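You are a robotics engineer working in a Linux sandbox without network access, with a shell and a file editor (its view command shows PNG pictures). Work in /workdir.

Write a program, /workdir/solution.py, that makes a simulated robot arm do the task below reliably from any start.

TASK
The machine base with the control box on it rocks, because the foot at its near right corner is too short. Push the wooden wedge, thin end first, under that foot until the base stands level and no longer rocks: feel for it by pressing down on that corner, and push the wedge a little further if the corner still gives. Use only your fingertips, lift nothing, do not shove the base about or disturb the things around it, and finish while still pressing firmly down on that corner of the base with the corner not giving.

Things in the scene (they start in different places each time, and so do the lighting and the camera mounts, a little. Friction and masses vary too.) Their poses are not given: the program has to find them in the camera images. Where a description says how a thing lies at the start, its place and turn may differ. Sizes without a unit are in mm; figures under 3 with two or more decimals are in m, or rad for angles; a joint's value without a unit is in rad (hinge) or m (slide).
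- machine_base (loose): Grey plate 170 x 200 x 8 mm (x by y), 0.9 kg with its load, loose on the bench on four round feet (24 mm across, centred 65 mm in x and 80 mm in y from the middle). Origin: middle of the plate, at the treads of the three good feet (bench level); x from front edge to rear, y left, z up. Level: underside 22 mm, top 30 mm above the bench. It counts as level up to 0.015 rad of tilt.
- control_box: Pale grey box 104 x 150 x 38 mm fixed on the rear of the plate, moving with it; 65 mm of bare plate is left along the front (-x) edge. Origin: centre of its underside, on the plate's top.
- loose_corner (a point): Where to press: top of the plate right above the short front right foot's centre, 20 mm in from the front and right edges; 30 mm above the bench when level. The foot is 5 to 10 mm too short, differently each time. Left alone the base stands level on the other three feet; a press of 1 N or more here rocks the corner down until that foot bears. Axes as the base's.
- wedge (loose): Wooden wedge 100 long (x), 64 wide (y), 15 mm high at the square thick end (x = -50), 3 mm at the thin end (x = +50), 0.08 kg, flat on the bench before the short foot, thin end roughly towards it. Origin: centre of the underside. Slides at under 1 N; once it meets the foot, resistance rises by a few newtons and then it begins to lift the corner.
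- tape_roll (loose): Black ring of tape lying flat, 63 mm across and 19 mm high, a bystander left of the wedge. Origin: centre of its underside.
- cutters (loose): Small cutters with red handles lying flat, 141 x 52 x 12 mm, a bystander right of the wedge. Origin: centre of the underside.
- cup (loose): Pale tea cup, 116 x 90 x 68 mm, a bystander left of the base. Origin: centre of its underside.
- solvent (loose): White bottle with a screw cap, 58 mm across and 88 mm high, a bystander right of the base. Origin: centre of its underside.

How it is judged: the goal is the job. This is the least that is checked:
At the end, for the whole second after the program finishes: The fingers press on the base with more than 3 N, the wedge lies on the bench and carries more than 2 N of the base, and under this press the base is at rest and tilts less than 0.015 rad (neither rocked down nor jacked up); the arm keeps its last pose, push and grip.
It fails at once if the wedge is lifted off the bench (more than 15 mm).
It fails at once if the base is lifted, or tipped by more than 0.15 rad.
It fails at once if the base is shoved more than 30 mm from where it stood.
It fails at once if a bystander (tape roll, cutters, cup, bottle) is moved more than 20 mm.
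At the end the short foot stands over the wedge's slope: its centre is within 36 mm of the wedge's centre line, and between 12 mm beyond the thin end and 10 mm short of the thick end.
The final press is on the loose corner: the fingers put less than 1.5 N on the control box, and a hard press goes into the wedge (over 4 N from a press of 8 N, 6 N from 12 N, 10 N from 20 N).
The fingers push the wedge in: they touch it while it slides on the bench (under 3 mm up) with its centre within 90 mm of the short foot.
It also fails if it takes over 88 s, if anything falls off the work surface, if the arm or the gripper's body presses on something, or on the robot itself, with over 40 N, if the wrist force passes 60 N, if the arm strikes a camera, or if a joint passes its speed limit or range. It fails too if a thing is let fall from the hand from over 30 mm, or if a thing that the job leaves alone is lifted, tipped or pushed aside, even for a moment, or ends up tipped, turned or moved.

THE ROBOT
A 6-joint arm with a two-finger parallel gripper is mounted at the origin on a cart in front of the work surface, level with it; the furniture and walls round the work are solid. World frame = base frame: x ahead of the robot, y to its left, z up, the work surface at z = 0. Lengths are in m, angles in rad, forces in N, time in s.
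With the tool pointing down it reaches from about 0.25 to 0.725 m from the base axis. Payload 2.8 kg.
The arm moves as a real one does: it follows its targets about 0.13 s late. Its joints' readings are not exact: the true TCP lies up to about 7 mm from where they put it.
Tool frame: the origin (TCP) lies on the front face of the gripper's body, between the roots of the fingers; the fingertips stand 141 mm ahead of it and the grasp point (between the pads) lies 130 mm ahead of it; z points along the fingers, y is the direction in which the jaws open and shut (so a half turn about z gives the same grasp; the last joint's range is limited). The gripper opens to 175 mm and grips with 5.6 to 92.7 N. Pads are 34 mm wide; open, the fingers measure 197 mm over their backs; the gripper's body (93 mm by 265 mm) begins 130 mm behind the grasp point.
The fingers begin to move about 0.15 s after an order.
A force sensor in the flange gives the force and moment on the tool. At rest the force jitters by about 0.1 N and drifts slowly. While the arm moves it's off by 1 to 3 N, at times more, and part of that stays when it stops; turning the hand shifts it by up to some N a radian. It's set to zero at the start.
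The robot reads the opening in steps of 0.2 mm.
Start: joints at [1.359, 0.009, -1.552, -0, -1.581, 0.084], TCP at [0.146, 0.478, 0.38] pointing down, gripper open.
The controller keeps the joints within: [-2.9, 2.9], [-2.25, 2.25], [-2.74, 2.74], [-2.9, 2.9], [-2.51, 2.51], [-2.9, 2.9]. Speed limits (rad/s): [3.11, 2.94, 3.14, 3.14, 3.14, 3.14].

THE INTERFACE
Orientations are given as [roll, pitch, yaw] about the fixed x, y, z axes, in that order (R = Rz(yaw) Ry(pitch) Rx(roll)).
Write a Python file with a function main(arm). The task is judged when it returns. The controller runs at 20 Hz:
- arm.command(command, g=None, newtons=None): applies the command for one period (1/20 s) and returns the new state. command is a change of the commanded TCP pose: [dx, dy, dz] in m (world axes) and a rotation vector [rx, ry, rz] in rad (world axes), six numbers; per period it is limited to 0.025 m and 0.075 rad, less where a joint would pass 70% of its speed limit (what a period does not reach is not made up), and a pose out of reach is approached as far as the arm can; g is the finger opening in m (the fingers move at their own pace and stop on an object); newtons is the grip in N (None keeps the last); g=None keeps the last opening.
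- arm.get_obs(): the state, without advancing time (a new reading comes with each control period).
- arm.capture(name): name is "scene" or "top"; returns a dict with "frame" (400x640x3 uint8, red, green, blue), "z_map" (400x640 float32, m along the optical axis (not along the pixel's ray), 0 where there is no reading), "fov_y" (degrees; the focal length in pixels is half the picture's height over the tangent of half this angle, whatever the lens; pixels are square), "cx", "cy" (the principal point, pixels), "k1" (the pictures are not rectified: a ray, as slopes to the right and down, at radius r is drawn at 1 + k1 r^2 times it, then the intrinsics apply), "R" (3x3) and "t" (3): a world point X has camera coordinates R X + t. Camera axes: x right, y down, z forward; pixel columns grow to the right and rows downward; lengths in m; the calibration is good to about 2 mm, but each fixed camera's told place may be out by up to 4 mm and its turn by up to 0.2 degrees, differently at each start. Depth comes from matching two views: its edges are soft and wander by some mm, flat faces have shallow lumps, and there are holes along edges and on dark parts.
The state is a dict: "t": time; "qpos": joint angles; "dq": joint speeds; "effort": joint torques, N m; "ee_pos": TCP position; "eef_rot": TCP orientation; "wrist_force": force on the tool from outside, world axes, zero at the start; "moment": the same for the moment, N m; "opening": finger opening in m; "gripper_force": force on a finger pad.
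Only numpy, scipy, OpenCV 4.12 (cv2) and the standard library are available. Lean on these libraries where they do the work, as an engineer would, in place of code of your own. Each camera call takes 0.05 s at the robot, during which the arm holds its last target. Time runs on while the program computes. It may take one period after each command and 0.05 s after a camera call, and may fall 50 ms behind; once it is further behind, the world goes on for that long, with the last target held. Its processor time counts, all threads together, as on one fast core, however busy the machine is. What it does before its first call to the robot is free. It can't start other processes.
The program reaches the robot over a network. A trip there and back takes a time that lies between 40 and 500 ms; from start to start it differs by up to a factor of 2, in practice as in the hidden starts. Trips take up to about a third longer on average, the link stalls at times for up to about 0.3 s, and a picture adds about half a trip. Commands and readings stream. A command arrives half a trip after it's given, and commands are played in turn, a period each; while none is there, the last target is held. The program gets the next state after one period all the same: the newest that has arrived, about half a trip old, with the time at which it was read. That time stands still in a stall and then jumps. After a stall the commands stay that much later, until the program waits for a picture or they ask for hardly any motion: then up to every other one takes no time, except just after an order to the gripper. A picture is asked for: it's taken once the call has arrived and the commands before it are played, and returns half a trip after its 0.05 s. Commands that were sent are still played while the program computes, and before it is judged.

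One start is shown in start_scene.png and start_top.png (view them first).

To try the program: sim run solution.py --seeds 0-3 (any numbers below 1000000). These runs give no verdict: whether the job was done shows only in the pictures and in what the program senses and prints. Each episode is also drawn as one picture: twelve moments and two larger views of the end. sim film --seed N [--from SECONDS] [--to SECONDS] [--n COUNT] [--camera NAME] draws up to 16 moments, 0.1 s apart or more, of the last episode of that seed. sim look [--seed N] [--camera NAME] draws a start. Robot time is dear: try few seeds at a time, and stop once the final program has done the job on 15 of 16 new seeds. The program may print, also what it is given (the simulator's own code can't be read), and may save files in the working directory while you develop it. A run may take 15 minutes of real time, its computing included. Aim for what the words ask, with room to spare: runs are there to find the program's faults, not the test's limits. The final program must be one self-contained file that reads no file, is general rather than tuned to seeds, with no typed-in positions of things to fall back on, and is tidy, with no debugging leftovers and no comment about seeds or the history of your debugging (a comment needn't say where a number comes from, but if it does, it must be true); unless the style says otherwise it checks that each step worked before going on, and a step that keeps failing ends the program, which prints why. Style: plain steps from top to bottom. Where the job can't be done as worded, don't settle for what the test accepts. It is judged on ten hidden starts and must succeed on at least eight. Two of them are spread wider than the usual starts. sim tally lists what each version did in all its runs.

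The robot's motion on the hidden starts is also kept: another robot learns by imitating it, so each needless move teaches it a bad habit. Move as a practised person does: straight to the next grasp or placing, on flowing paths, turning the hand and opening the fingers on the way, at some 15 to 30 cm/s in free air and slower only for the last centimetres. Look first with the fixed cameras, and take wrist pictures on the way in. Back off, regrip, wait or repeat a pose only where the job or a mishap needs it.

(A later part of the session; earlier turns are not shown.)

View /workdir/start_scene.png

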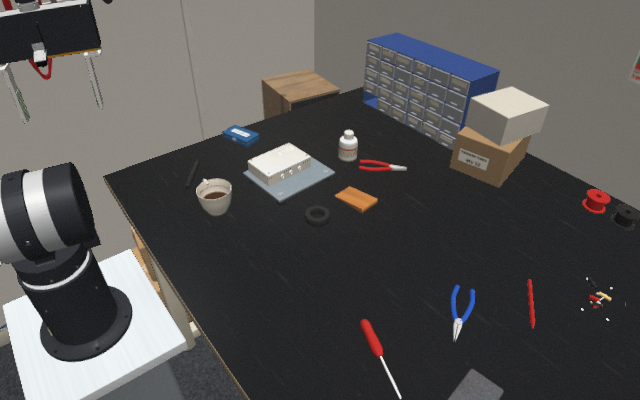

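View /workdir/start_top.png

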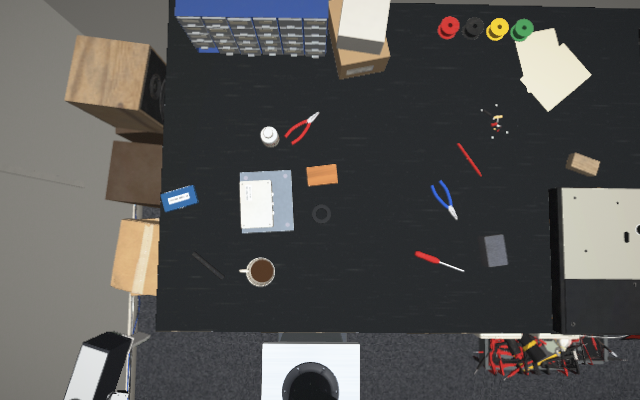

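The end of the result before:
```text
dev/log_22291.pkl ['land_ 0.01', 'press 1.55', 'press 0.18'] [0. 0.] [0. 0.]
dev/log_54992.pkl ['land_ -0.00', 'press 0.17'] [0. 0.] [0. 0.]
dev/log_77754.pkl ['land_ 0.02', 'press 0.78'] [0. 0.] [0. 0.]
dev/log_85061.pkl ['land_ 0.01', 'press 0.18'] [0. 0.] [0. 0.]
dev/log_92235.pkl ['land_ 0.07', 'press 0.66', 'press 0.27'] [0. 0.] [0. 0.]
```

```bash
cd /workdir; sim run solution.py --seeds 100-107
```

```text
seed 100: ran (16.19 s)
  peaks (forces smoothed over 0.04 s; joint_speed as a share of its limit): {'wrist_N': 18.54, 'joint_speed': 0.24}
  printed:
    The corner gives 0.2 mm and stands +0.4 mm from level.
    Done: pressing on the corner with 13 N.
seed 101: ran (15.73 s)
  peaks (forces smoothed over 0.04 s; joint_speed as a share of its limit): {'wrist_N': 26.25, 'joint_speed': 0.25}
  printed:
    The corner gives 0.2 mm and stands +0.8 mm from level.
    Done: pressing on the corner with 13 N.
seed 102: ran (16.87 s)
  peaks (forces smoothed over 0.04 s; joint_speed as a share of its limit): {'wrist_N': 16.19, 'joint_speed': 0.22}
  printed:
    The corner gives 0.2 mm and stands -1.1 mm from level.
    Done: pressing on the corner with 15 N.
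seed 103: ran (17.55 s)
  peaks (forces smoothed over 0.04 s; joint_speed as a share of its limit): {'wrist_N': 17.09, 'joint_speed': 0.2}
  printed:
    The corner gives 0.2 mm and stands -1.1 mm from level.
    Done: pressing on the corner with 16 N.
seed 104: ran (16.62 s)
  peaks (forces smoothed over 0.04 s; joint_speed as a share of its limit): {'wrist_N': 23.68, 'joint_speed': 0.23}
  printed:
    The corner gives 0.2 mm and stands +0.7 mm from level.
    Done: pressing on the corner with 15 N.
seed 105: ran (16.02 s)
  peaks (forces smoothed over 0.04 s; joint_speed as a share of its limit): {'wrist_N': 26.22, 'joint_speed': 0.5}
  printed:
    The corner gives 0.1 mm and stands +0.4 mm from level.
    Done: pressing on the corner with 18 N.
seed 106: ran (15.27 s)
  peaks (forces smoothed over 0.04 s; joint_speed as a share of its limit): {'wrist_N': 21.2, 'joint_speed': 0.27}
  printed:
    The corner gives 0.1 mm and stands -0.2 mm from level.
    Done: pressing on the corner with 19 N.
seed 107: ran (14.99 s)
  peaks (forces smoothed over 0.04 s; joint_speed as a share of its limit): {'wrist_N': 19.12, 'joint_speed': 0.18}
  printed:
    The corner gives 0.1 mm and stands -0.8 mm from level.
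    Done: pressing on the corner with 18 N.
seed 100 drawn, picture: /workdir/pics/film_22_100.png
seed 101 drawn, picture: /workdir/pics/film_22_101.png
seed 102 drawn, picture: /workdir/pics/film_22_102.png
seed 103 drawn, picture: /workdir/pics/film_22_103.png
seed 104 drawn, picture: /workdir/pics/film_22_104.png
seed 105 drawn, picture: /workdir/pics/film_22_105.png
seed 106 drawn, picture: /workdir/pics/film_22_106.png
seed 107 drawn, picture: /workdir/pics/film_22_107.png
8 run
```

```bash
cd /workdir; cat > dev/ends.py <<'E'
import sys,cv2,numpy as np
T=[]
for fn in sys.argv[1:]:
    im=cv2.imread(fn); 
    a=cv2.resize(im[:225,:300],(600,450),interpolation=cv2.INTER_CUBIC); b=im[675:,600:]
    for x in (a,b):
        t=cv2.resize(x[110:350,130:430],None,fx=1.6,fy=1.6,interpolation=cv2.INTER_CUBIC); cv2.putText(t,fn[-7:-4],(5,15),0,.5,(0,255,255)); T.append(t)
cv2.imwrite('dev/v.png',np.vstack([np.hstack(T[i:i+4]) for i in range(0,len(T),4)]))
E
python3 dev/ends.py pics/film_22_10?.png
```

View /workdir/dev/v.png

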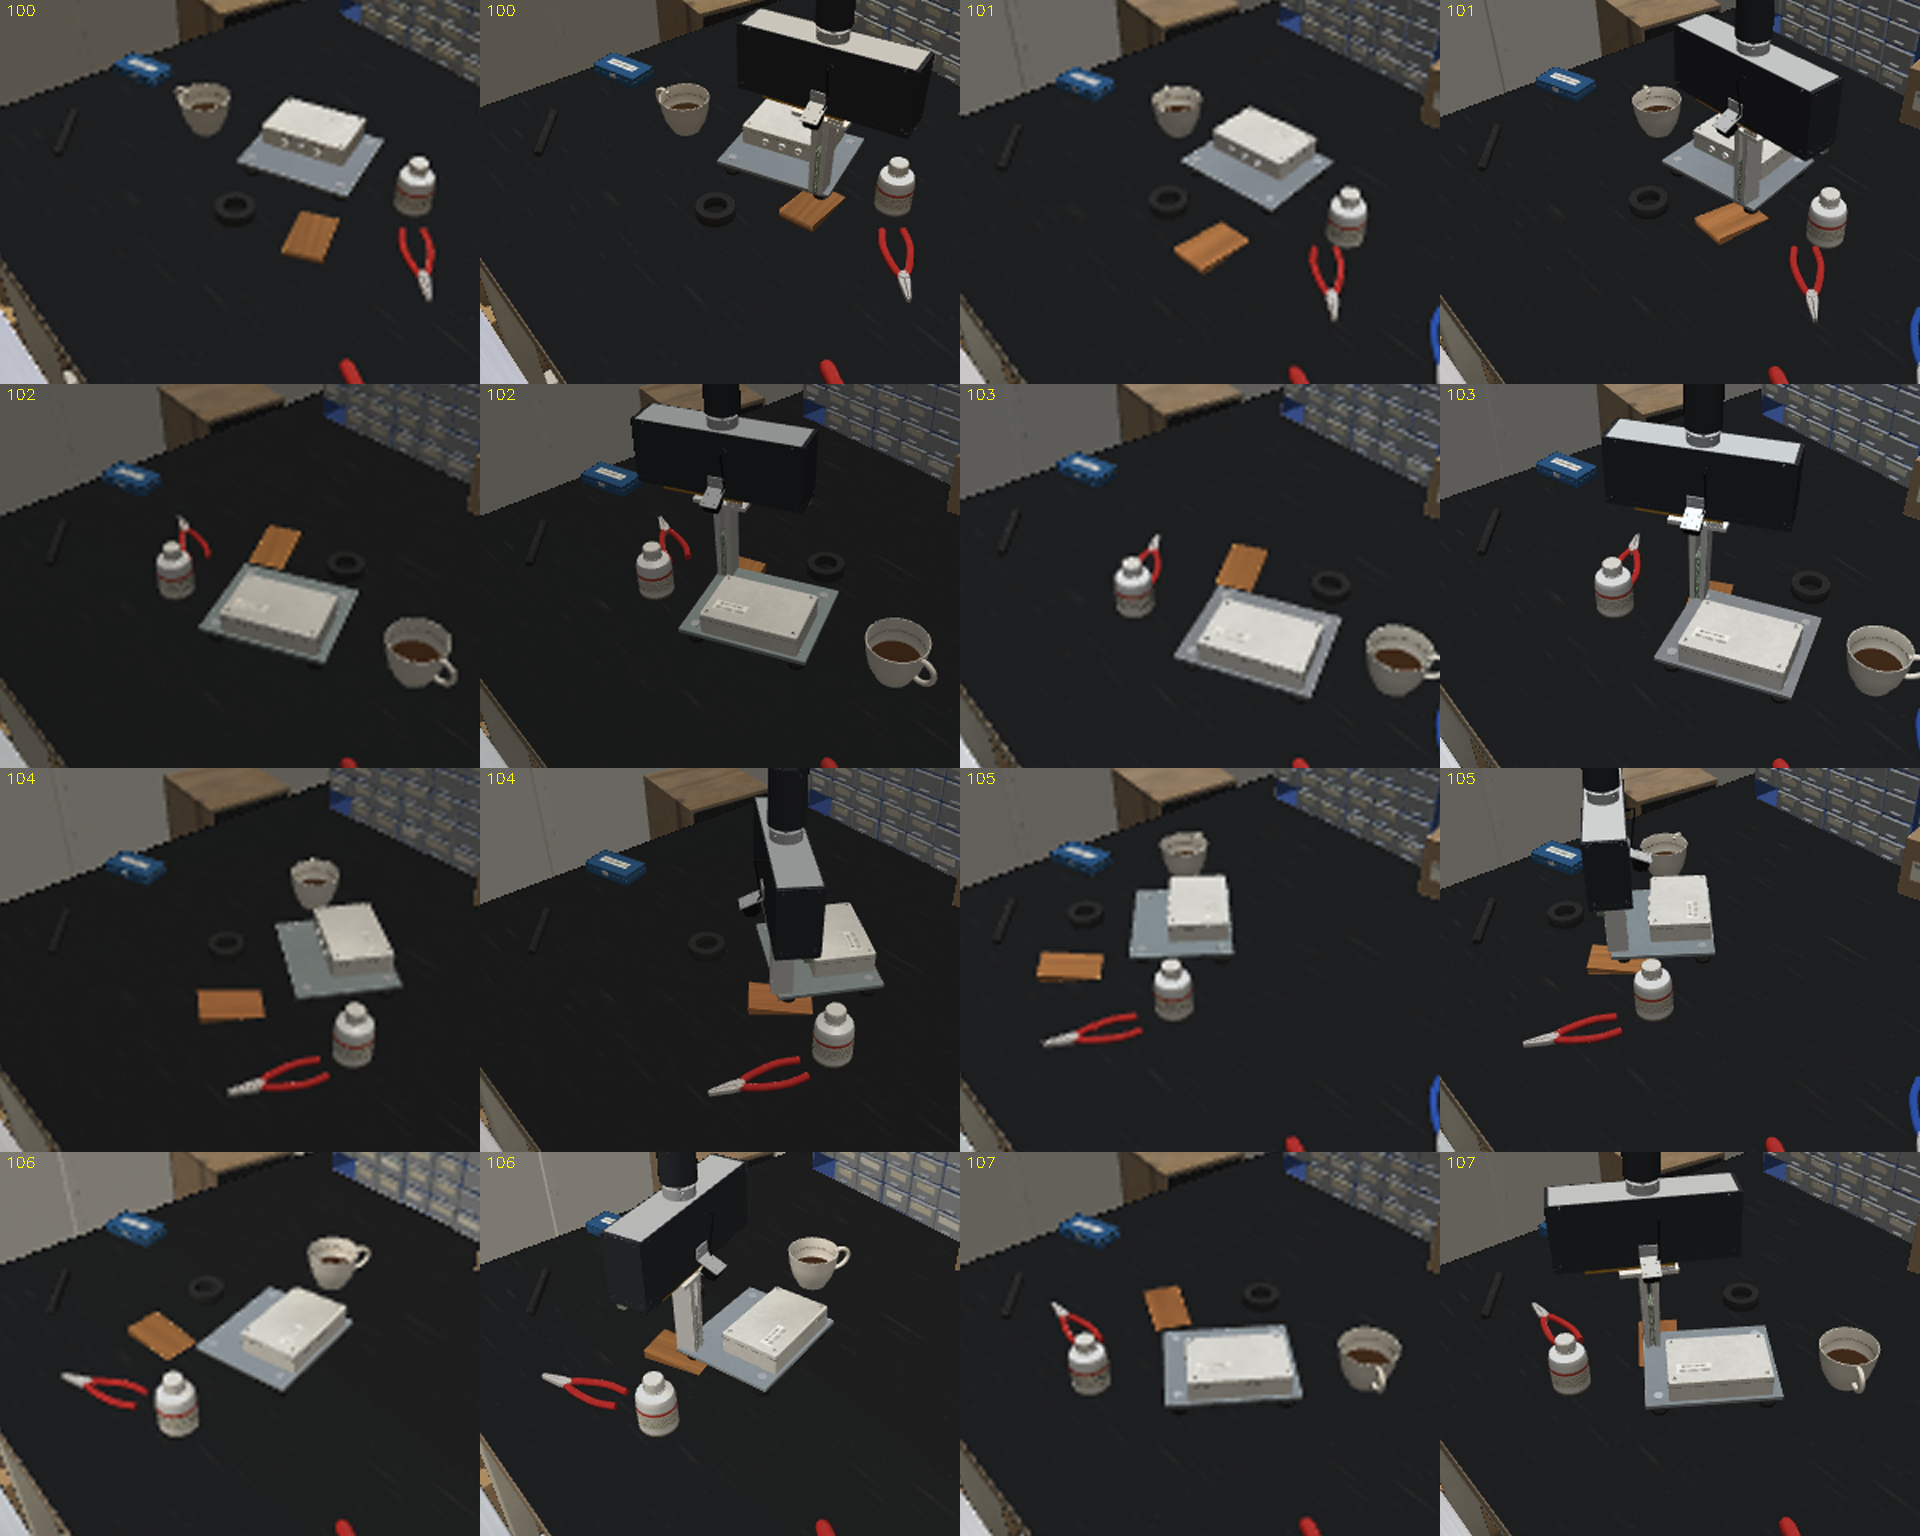

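```bash
cd /workdir; rm pics/look_*; for s in $(seq 200 259); do sim look --seed $s --camera top >/dev/null; done; cat > dev/p6.py <<'E'
import pickle,sys,glob; sys.path[:0]=['.']
import numpy as np, cv2, solution as S
c0=pickle.load(open('dev/cap3.pkl','rb'))['top0']; out=[]
for fn in sorted(glob.glob('pics/look_*.png')):
    im=cv2.imread(fn)[...,::-1].copy(); c=dict(c0,frame=im); v=S.View(c)
    B=list(S.rectangles(v,(v.grey>np.median(v.grey)+50)&~v.wooden,S.PLATE,.03))
    if len(B)!=1: print(fn,'bases',len(B)); continue
    W=[w for w in S.rectangles(v,v.wooden,S.WEDGE,.009) if np.linalg.norm(w[1]-B[0][1])<.35]
    if len(W)!=1: print(fn,'wedges',len(W)); continue
    _,w,y=W[0]; d=S.turn(y)[:,0]; d*=np.sign(d@(B[0][1]-w)); p=w-.087*d
    line=np.linspace([.146,.478],p,100)
    out.append([np.hypot(*p),np.hypot(*line.T).min(),p[0],np.hypot(*w),np.percentile(v.grey[B[0][0]],10)-np.median(v.grey),np.median(v.warmth[W[0][0]])])
out=np.array(out); print(len(out),'r_land, r_min, x_land, r_wedge, plate contrast, warmth'); print(out.min(0).round(3),out.max(0).round(3))
E
python3 dev/p6.py; sed -n 45,400p solution.py
```

```text
pics/look_23.png bases 2
pics/look_37.png bases 2
pics/look_39.png bases 2
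pics/look_44.png bases 2
pics/look_47.png bases 2
pics/look_50.png bases 2
pics/look_58.png bases 2
pics/look_69.png bases 2
52 r_land, r_min, x_land, r_wedge, plate contrast, warmth
[ 0.331  0.286  0.33   0.418 90.    95.   ] [  0.781   0.5     0.78    0.712 163.    136.   ]
LIGHT_FORCE, FIRM_FORCE = 0.9, 7.0
HOLD_FORCES = (9.0, 25.0)
MOST_GIVE = 0.0006          # travel from a light to a firm press on a corner that bears
LOWEST, HIGHEST = -0.0020, 0.0020   # the pressed corner's height, counted from level
TRIES = 4

DOWN = np.array([0.0, 0.0, -1.0])


class Failure(Exception):
    """A step did not work; the message says why."""


def turn(yaw):
    """Planar rotation; its columns are the turned x and y axes."""
    return np.array([[np.cos(yaw), -np.sin(yaw)], [np.sin(yaw), np.cos(yaw)]])


def wrap(angle):
    return (angle + np.pi) % (2 * np.pi) - np.pi


# ---------------------------------------------------------------- seeing

class View:
    """One picture, with the means to turn its pixels into world points."""

    def __init__(self, shot):
        self.rgb, self.depth = shot["frame"], shot["z_map"]
        focal = self.depth.shape[0] / 2 / np.tan(np.radians(shot["fov_y"]) / 2)
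        self.K = np.array([[focal, 0, shot["cx"]], [0, focal, shot["cy"]], [0, 0, 1]])
        self.lens = np.array([shot["k1"], 0, 0, 0])
        self.R = np.asarray(shot["R"])
        self.eye = -self.R.T @ shot["t"]
        self.grey = cv2.cvtColor(self.rgb, cv2.COLOR_RGB2GRAY)
        self.warmth = self.rgb[..., 0].astype(np.float32) - self.rgb[..., 2]
        hue, saturation, _ = cv2.split(cv2.cvtColor(self.rgb, cv2.COLOR_RGB2HSV))
        self.wooden = (self.warmth > 40) & (saturation > 80) & (hue > 5) & (hue < 25)

    def rays(self, pixels):
        slopes = cv2.undistortPoints(np.float64(pixels).reshape(-1, 1, 2), self.K, self.lens)
        return np.c_[slopes[:, 0], np.ones(len(slopes))] @ self.R

    def at_height(self, pixels, z):
        """World x, y of the pixels, taken to lie at height z."""
        rays = self.rays(pixels)
        return self.eye[:2] + rays[:, :2] * ((z - self.eye[2]) / rays[:, 2])[:, None]

    def points(self, mask):
        """World points of the masked pixels that have a depth."""
        v, u = np.nonzero(mask & (self.depth > 0))
        return self.eye + self.rays(np.c_[u, v]) * self.depth[v, u, None]

    def outline(self, shade, blob, zoom=4):
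        """Sub-pixel outline of a blob, where `shade` is half way from its rim to the ground."""
        x, y, w, h = cv2.boundingRect(blob.astype(np.uint8))
        x, y = max(x - 4, 0), max(y - 4, 0)
        crop = np.s_[y:y + h + 8, x:x + w + 8]
        shade, blob = np.float32(shade[crop]), blob[crop].astype(np.uint8)
        near = cv2.dilate(blob, np.ones((5, 5)))
        level = (np.percentile(shade[blob > 0], 30) + np.median(shade[near == 0])) / 2
        fine = cv2.resize(shade * near, None, fx=zoom, fy=zoom, interpolation=cv2.INTER_LINEAR)
        contours, _ = cv2.findContours(np.uint8(fine > level), cv2.RETR_EXTERNAL, cv2.CHAIN_APPROX_NONE)
        return (max(contours, key=cv2.contourArea)[:, 0] + 0.5) / zoom - 0.5 + [x, y]


def rectangles(view, mask, size, z):
    """Blobs of the mask that look like a rectangle of this size at height z: (blob, centre, yaw)."""
    mask = cv2.morphologyEx(mask.astype(np.uint8), cv2.MORPH_OPEN, np.ones((3, 3)))
    for contour in cv2.findContours(mask, cv2.RETR_EXTERNAL, cv2.CHAIN_APPROX_NONE)[0]:
        if len(contour) < 30:
            continue
        edge = np.float32(view.at_height(contour[:, 0], z))
        centre, sides, degrees = cv2.minAreaRect(edge)
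        if (np.abs(np.sort(sides) - np.sort(size)).max() < 0.018
                and cv2.contourArea(edge) > 0.8 * sides[0] * sides[1]):
            crossed = (sides[0] > sides[1]) != (size[0] > size[1])
            blob = cv2.drawContours(np.zeros_like(mask), [contour], 0, 1, cv2.FILLED) > 0
            yield blob, np.array(centre), np.radians(degrees + 90 * crossed)


def fit_rectangle(edge, size, centre, yaw):
    """Centre and yaw of the rectangle of known size that best fits the edge points."""
    def misfit(p):
        return (np.abs((edge - p[:2]) @ turn(p[2])) - size / 2).max(axis=1) - p[3]
    p = least_squares(misfit, [*centre, yaw, 0], loss="soft_l1", f_scale=0.001, x_scale=[1, 1, 10, 1]).x
    return p[:2], p[2]


def find_base(view):
    """Centre and yaw of the plate: a pale rectangle with the box standing on its rear."""
    for contrast in (50, 30, 80):
        pale = (view.grey > np.median(view.grey) + contrast) & ~view.wooden
        for blob, centre, yaw in rectangles(view, pale, PLATE, PLATE_TOP):
            points = view.points(blob)
            box = points[np.abs(points[:, 2] - BOX_TOP) < 0.015, :2]
            if not 0.25 < len(box) / len(points) < 0.7:
                continue
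            if (box.mean(axis=0) - centre) @ turn(yaw)[:, 0] < 0:
                yaw += np.pi
            edge = view.at_height(view.outline(view.grey, blob), PLATE_TOP)
            clear_of_box = (edge - centre) @ turn(yaw)[:, 0] < PLATE[0] / 2 - 0.015
            return fit_rectangle(edge[clear_of_box], PLATE, centre, yaw)
    raise Failure("the machine base is not in the picture")


def find_wedge(view, foot):
    """Centre and yaw of the wedge: the wood-coloured rectangle that points at the short foot."""
    middle = (WEDGE_THIN + WEDGE_THICK) / 2
    for blob, centre, yaw in rectangles(view, view.wooden, WEDGE, middle):
        if np.linalg.norm(foot - centre) > 0.25:
            continue
        if (foot - centre) @ turn(yaw)[:, 0] < 0:
            yaw += np.pi
        pixels = view.outline(view.warmth, blob)
        along = (view.at_height(pixels, middle) - centre) @ turn(yaw)[:, 0]
        return fit_rectangle(view.at_height(pixels, middle - SLOPE * along), WEDGE, centre, yaw)
    raise Failure("the wedge is not in the picture near the short foot")


def look(arm):
    """The short foot's place, and the wedge's centre and yaw."""
    for tries_left in reversed(range(TRIES)):
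        view = View(arm.capture("top"))
        try:
            centre, yaw = find_base(view)
            foot = centre + turn(yaw) @ SHORT_FOOT
            return (foot, *find_wedge(view, foot))
        except Failure:
            if not tries_left:
                raise


# ---------------------------------------------------------------- planning
# A pose is [x, y, z, heading, lean]: the place of the fingertips, the direction in which
# they push (across the jaws), and how far the hand leans over that way.

def forward(pose):
    return np.array([np.cos(pose[3]), np.sin(pose[3]), 0.0])


def moved(pose, shift):
    return pose + np.r_[shift, 0, 0]


def at_level(pose, z):
    return np.r_[pose[:2], z, pose[3:]]


def curve(*poses):
    """A smooth path from the first pose to the last, drawn towards those between."""
    return BPoly(np.array(poses)[:, None], [0, 1])(np.linspace(0, 1, 100))


def distance_at_contact(gap):
    """From the wedge's centre to the foot's when the slope meets a foot this much too short."""
    return WEDGE[0] / 2 + FOOT_RADIUS - (gap - WEDGE_THIN) / SLOPE


def plan_push(foot, centre, yaw):
    """Poses that steer the wedge onto a line through the foot, up to where the two may first meet."""
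    step, least_radius, easing = 0.001, 0.10, 0.018
    behind = WEDGE[0] / 2 + FINGER_HALF_WIDTH
    track = [(centre - back * turn(yaw)[:, 0], yaw) for back in np.arange(STAND_OFF, 0, -step)]
    while np.linalg.norm(foot - centre) > distance_at_contact(FOOT_GAPS[0]) + PLACE_ERROR:
        off = wrap(np.arctan2(*(foot - centre)[::-1]) - yaw)
        if abs(off) > 1:
            raise Failure("the wedge is turned too far from the short foot to be steered there")
        yaw = yaw + step * np.clip(off / easing, -1 / least_radius, 1 / least_radius)
        centre = centre + step * turn(yaw)[:, 0]
        track.append((centre, yaw))
    path = np.array([[*(c - behind * turn(a)[:, 0]), 0, a, 0] for c, a in track])
    path[:, 4] = max(0, np.linalg.norm(path[0, :2]) - UPRIGHT_REACH) / WRIST_TO_TIP
    return path


# ---------------------------------------------------------------- moving and feeling

def tip_offset(rotation):
    """From the TCP to the middle of the fingertips, at the height of their lower edge."""
    axes = rotation.as_matrix()
    return FINGER_LENGTH * axes[:, 2] + FINGER_HALF_WIDTH * abs(axes[2, 0]) * DOWN


def tip(state):
    return state["ee_pos"] + tip_offset(Rotation.from_euler("xyz", state["eef_rot"]))


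def pressure(state):
    """Upward force on the fingers, with the sensor's offset still in it."""
    return state["wrist_force"][2]


class Hand:
    """Streams fingertip poses to the arm and keeps the readings that come back."""

    def __init__(self, arm, path):
        """Of the hand's equivalent half turns, takes the nearest in which it can follow the path."""
        state = arm.get_obs()
        yaw = state["eef_rot"][2]
        last_joint = np.arctan2(path[:, 1], path[:, 0]) - path[:, 3]
        half_turns = [a for a in np.arange(-4, 5) * np.pi if np.abs(last_joint - a).max() < LAST_JOINT_RANGE]
        self.half_turn = min(half_turns, key=lambda a: abs(path[0, 3] + a - yaw))
        self.arm, self.readings = arm, [state]
        self.rotation = Rotation.from_euler("xyz", state["eef_rot"])
        self.pose = np.r_[tip(state), yaw - self.half_turn, 0]

    def step(self, pose, opening=None):
        rotation = Rotation.from_euler("ZY", pose[3:]) * Rotation.from_euler("ZX", [self.half_turn, np.pi])
        shift = pose[:3] - tip_offset(rotation) - self.pose[:3] + tip_offset(self.rotation)
        state = self.arm.command(np.r_[shift, (rotation * self.rotation.inv()).as_rotvec()], opening)
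        self.pose, self.rotation = pose, rotation
        if state["t"] > self.readings[-1]["t"]:
            self.readings.append(state)
        if np.linalg.norm(state["wrist_force"]) > FORCE_LIMIT:
            raise Failure("the hand met something hard")

    def glide(self, path, speed, ramp, opening=None):
        """Follows a path at this speed, easing in and out over `ramp` seconds."""
        steps = np.diff(path, axis=0)
        times = np.maximum(np.linalg.norm(steps[:, :3], axis=1) / speed, np.abs(steps[:, 3]) / TURN_RATE)
        times = np.r_[0, np.cumsum(times)]
        pace = np.convolve(np.ones(int(np.ceil(times[-1] / PERIOD))), np.hanning(round(ramp / PERIOD) + 2)[1:-1])
        for t in np.cumsum(pace) / pace.sum() * times[-1]:
            self.step(np.array([np.interp(t, times, column) for column in path.T]), opening)

    def feel(self, direction, sense, rise, lead, reach):
        """Creeps on until `sense` of the readings has risen by `rise`, for `reach` at most.

        The target stays less than `lead` ahead of the last reading, which bounds the overshoot
        however slow the link is. Returns the readings on the way, or None if there was no rise.
        """
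        start, first, level = self.pose[:3], None, None
        deadline = self.readings[-1]["t"] + 20
        while (self.pose[:3] - start) @ direction < reach:
            if self.readings[-1]["t"] > deadline:
                raise Failure("the arm does not follow its target")
            slack = lead - (self.pose[:3] - tip(self.readings[-1])) @ direction
            if first is None and slack > 0:
                first = len(self.readings) - 1
                level = np.median([sense(state) for state in self.readings[-7:]])
            if first is not None and min(sense(state) for state in self.readings[-2:]) > level + rise:
                return self.readings[first:]
            self.step(moved(self.pose, 0.25 * np.clip(slack, 0, lead) * direction))
        return None

    def wait(self, seconds):
        end = self.readings[-1]["t"] + seconds
        while self.readings[-1]["t"] < end:
            self.step(self.pose)


# ---------------------------------------------------------------- the steps

def land_behind_wedge(hand, landing):
    """Comes down behind the wedge and touches the bench. Returns its height as the arm reads it."""
    path = curve(hand.pose, at_level(landing, 0.18), at_level(landing, HEIGHT_ERROR + 0.003))
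    path[:, 3] = np.interp(np.linspace(0, 1, len(path)), [0, 0.7], path[[0, -1], 3])
    hand.glide(path, 0.27, 0.8, PUSH_OPENING)
    felt = hand.feel(DOWN, pressure, TOUCH_FORCE, lead=0.003, reach=2 * HEIGHT_ERROR + 0.008)
    if felt is None:
        raise Failure("the fingertips did not find the bench")
    place = tip(felt[-1])
    if np.linalg.norm(place[:2] - landing[:2]) > 0.006:
        raise Failure("the fingertips did not reach the place behind the wedge")
    hand.step(at_level(hand.pose, place[2]))
    return place[2]


def slide_wedge_to_foot(hand, path, bench):
    """Rises off the bench and pushes the wedge along the path."""
    path = path.copy()
    height = bench + PUSH_HEIGHT
    path[:, 2] = height + (hand.pose[2] - height) * np.exp(-0.5 * np.arange(1, len(path) + 1))
    hand.glide(np.vstack([hand.pose, path]), 0.07, 0.6)


def push_until_it_bears(hand, foot):
    """Pushes slowly on until the resistance rises. The moment shows it far more cleanly than the force."""
    direction = forward(hand.pose)
    across = np.cross(direction, DOWN)
    to_foot = (foot - hand.pose[:2]) @ direction[:2] - FINGER_HALF_WIDTH - WEDGE[0] / 2
    lead = 0.006
    reach = to_foot - distance_at_contact(FOOT_GAPS[1]) + PLACE_ERROR + lead
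    if hand.feel(direction, lambda state: state["moment"] @ across / SENSOR_TO_TIP,
                 RESISTANCE_RISE, lead, reach) is None:
        raise Failure("the wedge went all the way in and did not meet the foot")


def read_press(readings):
    """A press's travel from light to firm, its last height, and the force read shortly before it."""
    heights = np.array([tip(state)[2] for state in readings])
    forces = np.array([pressure(state) for state in readings])
    shortly_before = np.argsort(np.abs(heights - heights[-1] - 0.002))[:7]
    offset = np.median(forces[shortly_before])
    light = min(np.flatnonzero(forces < offset + LIGHT_FORCE)[-1] + 1, len(forces) - 1)
    return heights[light] - heights[-1], heights[-1], offset


def press_corner(hand, foot, bench):
    """Hops onto the corner and presses. Returns its give, its height from level, and the force offset."""
    corner = np.r_[foot, bench + PLATE_TOP + HOVER, hand.pose[3], 0]
    clear = moved(hand.pose, -0.018 * forward(hand.pose))
    top = bench + PLATE_TOP + 0.035
    hand.glide(curve(hand.pose, clear, at_level(clear, top), at_level(corner, top), corner),
               0.15, 0.5, PRESS_OPENING)
    felt = hand.feel(DOWN, pressure, FIRM_FORCE, lead=0.003, reach=HOVER + FOOT_GAPS[1] + 0.008)
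    if felt is None:
        raise Failure("the fingertips did not find the corner of the base")
    give, height, offset = read_press(felt)
    return give, height - bench - PLATE_TOP, offset


def return_to_wedge(hand, pushed):
    """Hops back down behind the wedge and up to where the last push ended."""
    behind = moved(pushed, -0.025 * forward(pushed))
    top = pushed[2] + PLATE_TOP + 0.035
    hand.glide(curve(hand.pose, at_level(hand.pose, top), at_level(behind, top), behind,
                     moved(pushed, -0.006 * forward(pushed))), 0.15, 0.5, PUSH_OPENING)


def hold_firmly(hand, offset):
    """Leaves the fingers pressing with a firm, steady force. Returns that force."""
    for _ in range(2 * TRIES):
        hand.wait(0.7)
        force = np.mean([pressure(state) for state in hand.readings[-3:]]) - offset
        if HOLD_FORCES[0] < force < HOLD_FORCES[1]:
            return force
        hand.step(moved(hand.pose, 0.0005 * np.sign(HOLD_FORCES[0] - force) * DOWN))
    raise Failure("the press on the corner does not settle at a firm force")


def steady_the_base(arm):
    foot, wedge, wedge_yaw = look(arm)
    path = plan_push(foot, wedge, wedge_yaw)
    hand = Hand(arm, path)
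    bench = land_behind_wedge(hand, path[0])
    slide_wedge_to_foot(hand, path, bench)

    for tries_left in reversed(range(TRIES)):
        push_until_it_bears(hand, foot)
        pushed = hand.pose
        give, height, offset = press_corner(hand, foot, bench)
        print(f"The corner gives {1000 * give:.1f} mm and stands {1000 * height:+.1f} mm from level.")
        if height > HIGHEST:
            raise Failure("the corner is jacked up")
        if give < MOST_GIVE and height > LOWEST:
            break
        if not tries_left:
            raise Failure("the corner still gives")
        return_to_wedge(hand, pushed)

    force = hold_firmly(hand, offset)
    print(f"Done: pressing on the corner with {force:.0f} N.")
```

```bash
cd /workdir; cat > dev/p7.py <<'E'
import pickle,sys,glob; sys.path[:0]=['.']
import numpy as np, cv2, solution as S
c0=pickle.load(open('dev/cap3.pkl','rb'))['top0']; out=[]
fs=sorted(glob.glob('pics/look_*.png'),key=lambda f:int(f[10:-4]))
for seed,fn in enumerate(fs,200):
    v=S.View(dict(c0,frame=cv2.imread(fn)[...,::-1].copy()))
    B=list(S.rectangles(v,(v.grey>np.median(v.grey)+50)&~v.wooden,S.PLATE,.03))
    if len(B)>1: print(seed,[b[1].round(2) for b in B])
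    b=min(B,key=lambda b:np.linalg.norm(b[1]-[.55,0]))
    _,w,y=[w for w in S.rectangles(v,v.wooden,S.WEDGE,.009) if np.linalg.norm(w[1]-b[1])<.35][0]
    d=S.turn(y)[:,0]; d*=np.sign(d@(b[1]-w)); p=w-.087*d
    out.append([seed,np.hypot(*p),np.hypot(*np.linspace([.146,.478],p,100).T).min(),abs((y-b[2]+np.pi/2)%np.pi-np.pi/2),p[1]])
o=np.array(out); np.set_printoptions(precision=3,suppress=True)
for k in (1,2,3,4): i=np.argsort(o[:,k]); print(k,o[i[:2]][:,[0,k]].ravel(),o[i[-2:]][:,[0,k]].ravel())
E
python3 dev/p7.py
```

```text
211 [array([0.64, 0.05]), array([ 1.19, -0.17])]
225 [array([0.53, 0.08]), array([ 1.19, -0.18])]
227 [array([0.55, 0.05]), array([ 1.19, -0.15])]
232 [array([ 0.66, -0.03]), array([ 1.17, -0.19])]
235 [array([ 0.6, -0.1]), array([ 1.19, -0.17])]
238 [array([0.6 , 0.01]), array([ 1.19, -0.16])]
246 [array([ 0.54, -0.09]), array([ 1.2 , -0.19])]
257 [array([0.6 , 0.01]), array([ 1.19, -0.17])]
1 [206.      0.331 236.      0.36 ] [250.      0.779 242.      0.781]
2 [246.      0.281 201.      0.286] [207.      0.499 250.      0.5  ]
3 [216.      0.    222.      0.015] [228.      0.204 210.      0.209]
4 [246.     -0.332 219.     -0.321] [211.      0.318 204.      0.318]
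```

```bash
cd /workdir; sim run solution.py --seeds 206,246,242,250,210,228,211,219 | tee dev/out.txt; python3 dev/ends.py $(grep -o '/workdir/pics/film.*png' dev/out.txt); sim tally
```

View /workdir/dev/v.png

```text
seed 206: ran (15.6 s, 0.05 s of it while the program computed)
  peaks (forces smoothed over 0.04 s; joint_speed as a share of its limit): {'wrist_N': 32.88, 'joint_speed': 0.25}
  printed:
    The corner gives 0.0 mm and stands +0.9 mm from level.
    Done: pressing on the corner with 16 N.
seed 246: stopped at 4.23 s: the force at the wrist passed 60 N (4.23 s)
  peaks (forces smoothed over 0.04 s; joint_speed as a share of its limit): {'wrist_N': 61.04, 'joint_speed': 0.29}
seed 242: ran (15.06 s)
  peaks (forces smoothed over 0.04 s; joint_speed as a share of its limit): {'wrist_N': 15.37, 'joint_speed': 0.22}
  printed:
    The corner gives 0.2 mm and stands -1.1 mm from level.
    Done: pressing on the corner with 14 N.
seed 250: ran (16.04 s)
  peaks (forces smoothed over 0.04 s; joint_speed as a share of its limit): {'wrist_N': 15.41, 'joint_speed': 0.2}
  printed:
    The corner gives 0.1 mm and stands -1.0 mm from level.
    Done: pressing on the corner with 15 N.
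seed 210: ran (14.16 s)
  peaks (forces smoothed over 0.04 s; joint_speed as a share of its limit): {'wrist_N': 26.98, 'joint_speed': 0.22}
  printed:
    The corner gives 0.1 mm and stands +0.9 mm from level.
    Done: pressing on the corner with 15 N.
seed 228: ran (15.43 s)
  peaks (forces smoothed over 0.04 s; joint_speed as a share of its limit): {'wrist_N': 13.94, 'joint_speed': 0.25}
  printed:
    The corner gives 0.1 mm and stands -0.5 mm from level.
    Done: pressing on the corner with 14 N.
seed 211: ran (15.5 s, 0.06 s of it while the program computed)
  peaks (forces smoothed over 0.04 s; joint_speed as a share of its limit): {'wrist_N': 17.01, 'joint_speed': 0.22}
  printed:
    The corner gives 0.1 mm and stands -0.6 mm from level.
    Done: pressing on the corner with 16 N.
seed 219: ran (16.79 s)
  peaks (forces smoothed over 0.04 s; joint_speed as a share of its limit): {'wrist_N': 14.44, 'joint_speed': 0.25}
  printed:
    The corner gives 0.1 mm and stands -0.7 mm from level.
    Done: pressing on the corner with 14 N.
seed 206 drawn, picture: /workdir/pics/film_30_206.png
seed 210 drawn, picture: /workdir/pics/film_30_210.png
seed 211 drawn, picture: /workdir/pics/film_30_211.png
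seed 219 drawn, picture: /workdir/pics/film_30_219.png
seed 228 drawn, picture: /workdir/pics/film_30_228.png
seed 242 drawn, picture: /workdir/pics/film_30_242.png
seed 246 drawn, picture: /workdir/pics/film_30_246.png
seed 250 drawn, picture: /workdir/pics/film_30_250.png
8 run
version 1, dev/grab.py: 6 runs, on seeds 0-5; peak wrist force 0 N, highest fall 0 mm, largest shift of a thing to be left alone 0 mm
version 2, dev/exp1.py: 1 runs, on seeds 0; peak wrist force 25 N, highest fall 0 mm, largest shift of a thing to be left alone 2 mm
version 3, dev/t.py: 4 runs, on seeds 1-4; peak wrist force 28 N, highest fall 0 mm, largest shift of a thing to be left alone 2 mm
version 4, dev/t2.py: 3 runs, on seeds 0,2,4; peak wrist force 28 N, highest fall 0 mm, largest shift of a thing to be left alone 8 mm
version 5, solution.py as it stands: 16 runs, on seeds 100-107,206,210-211,219,228,242,246,250; peak wrist force 61 N, highest fall 0 mm, largest shift of a thing to be left alone 3 mm
```

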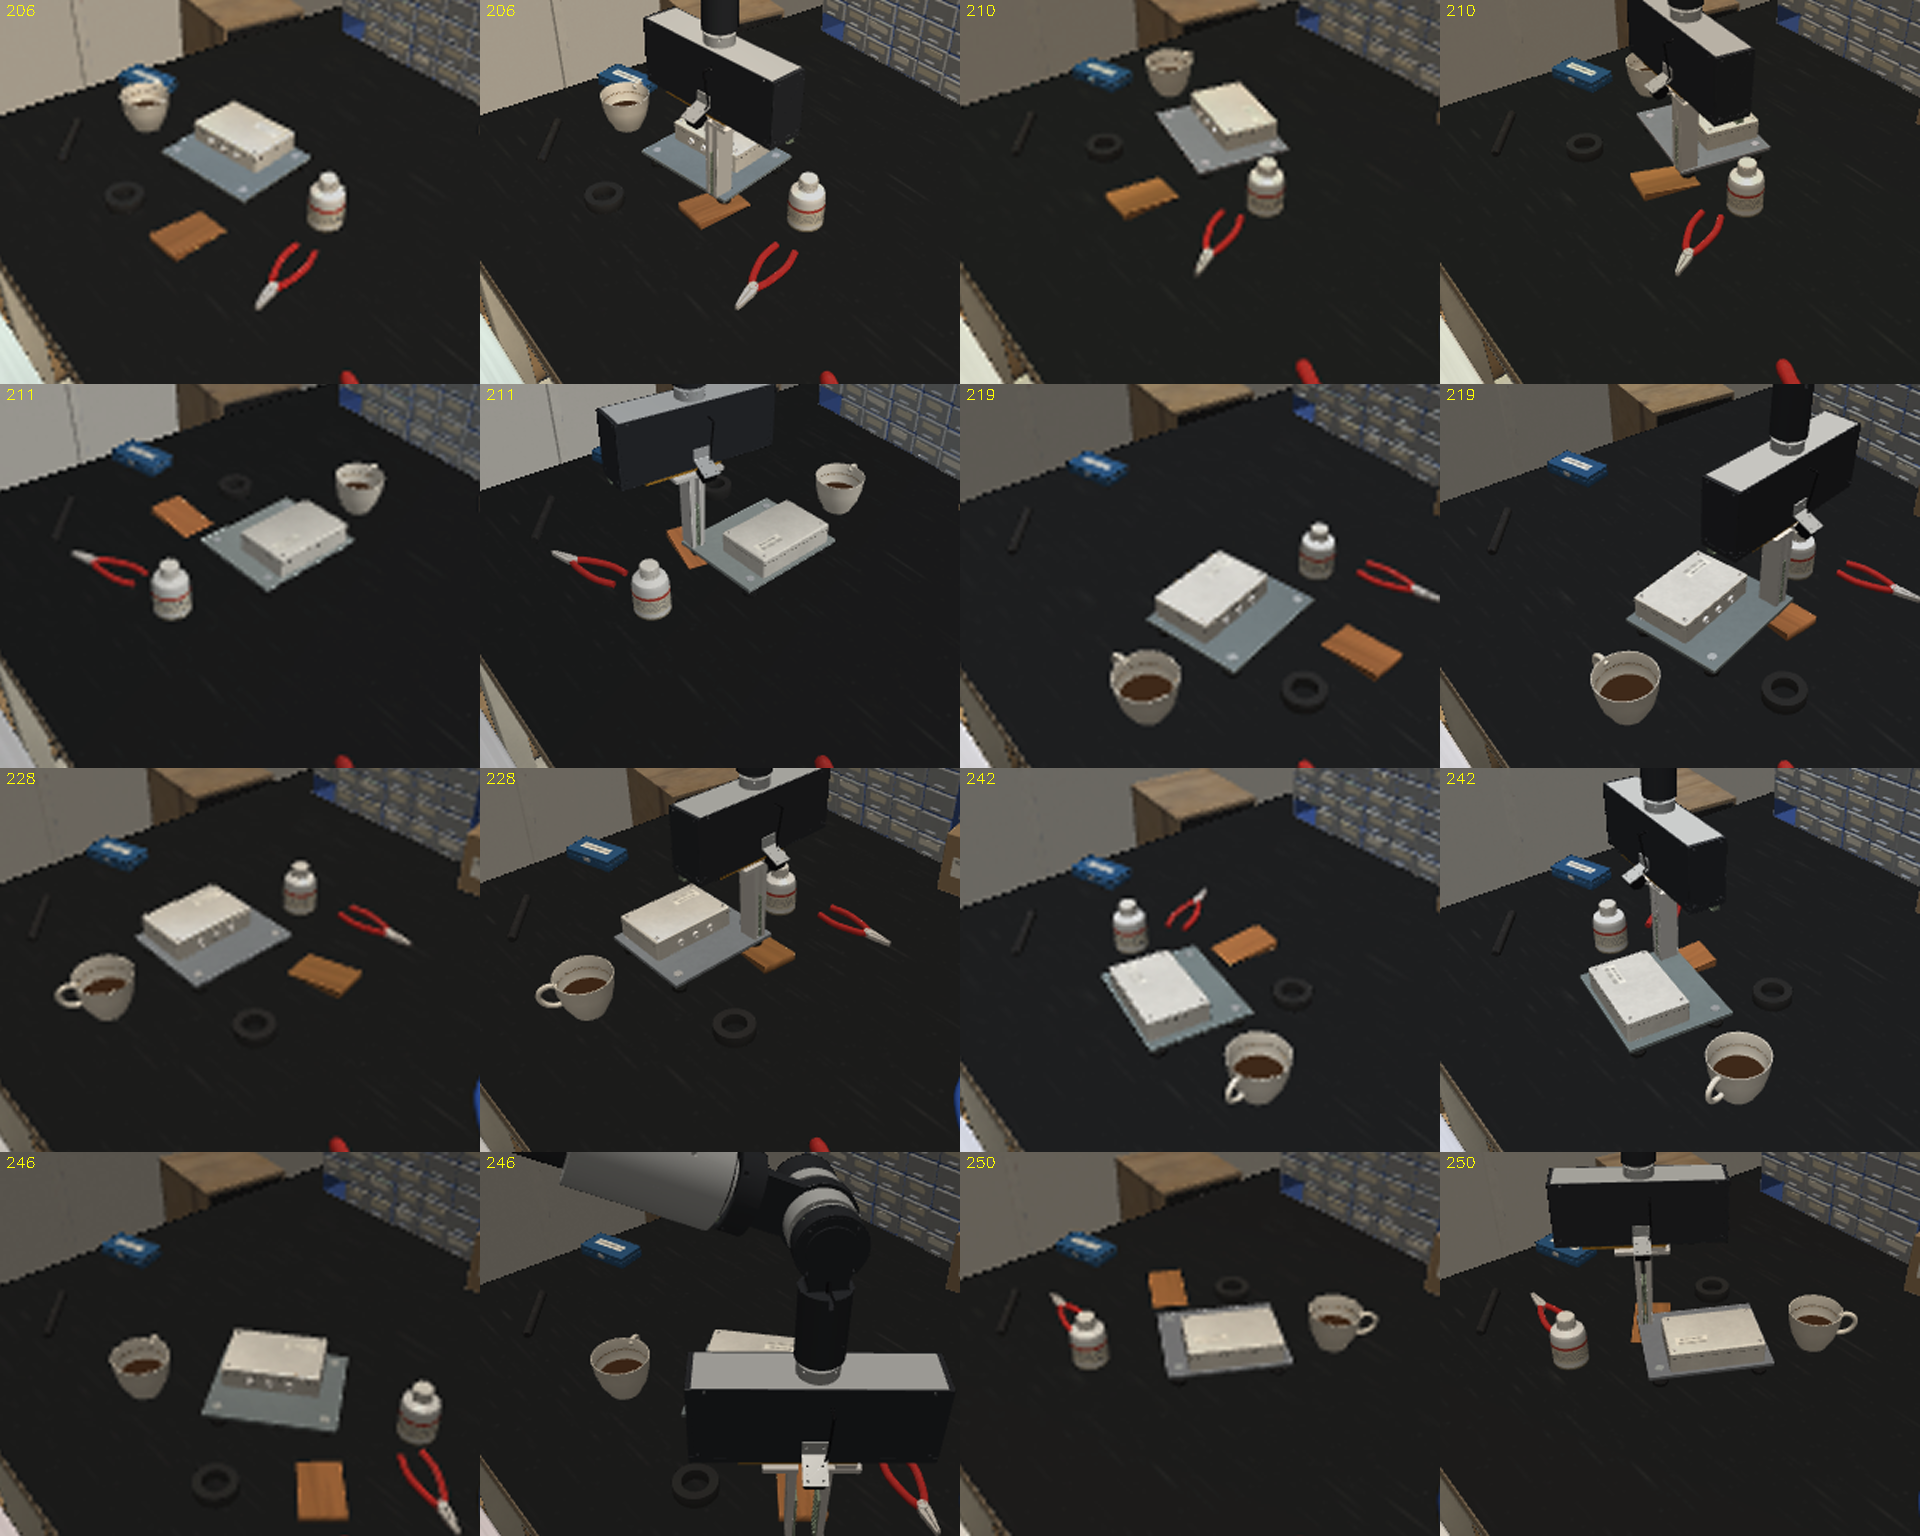

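```bash
cd /workdir; sim look --seed 246 --camera top; sim film --seed 246 --from 3.6 --to 4.3 --n 4 --camera scene
```

View /workdir/pics/film_30_246.png

```text
picture: /workdir/pics/look_72.png
picture: /workdir/pics/part_1_246.png
```

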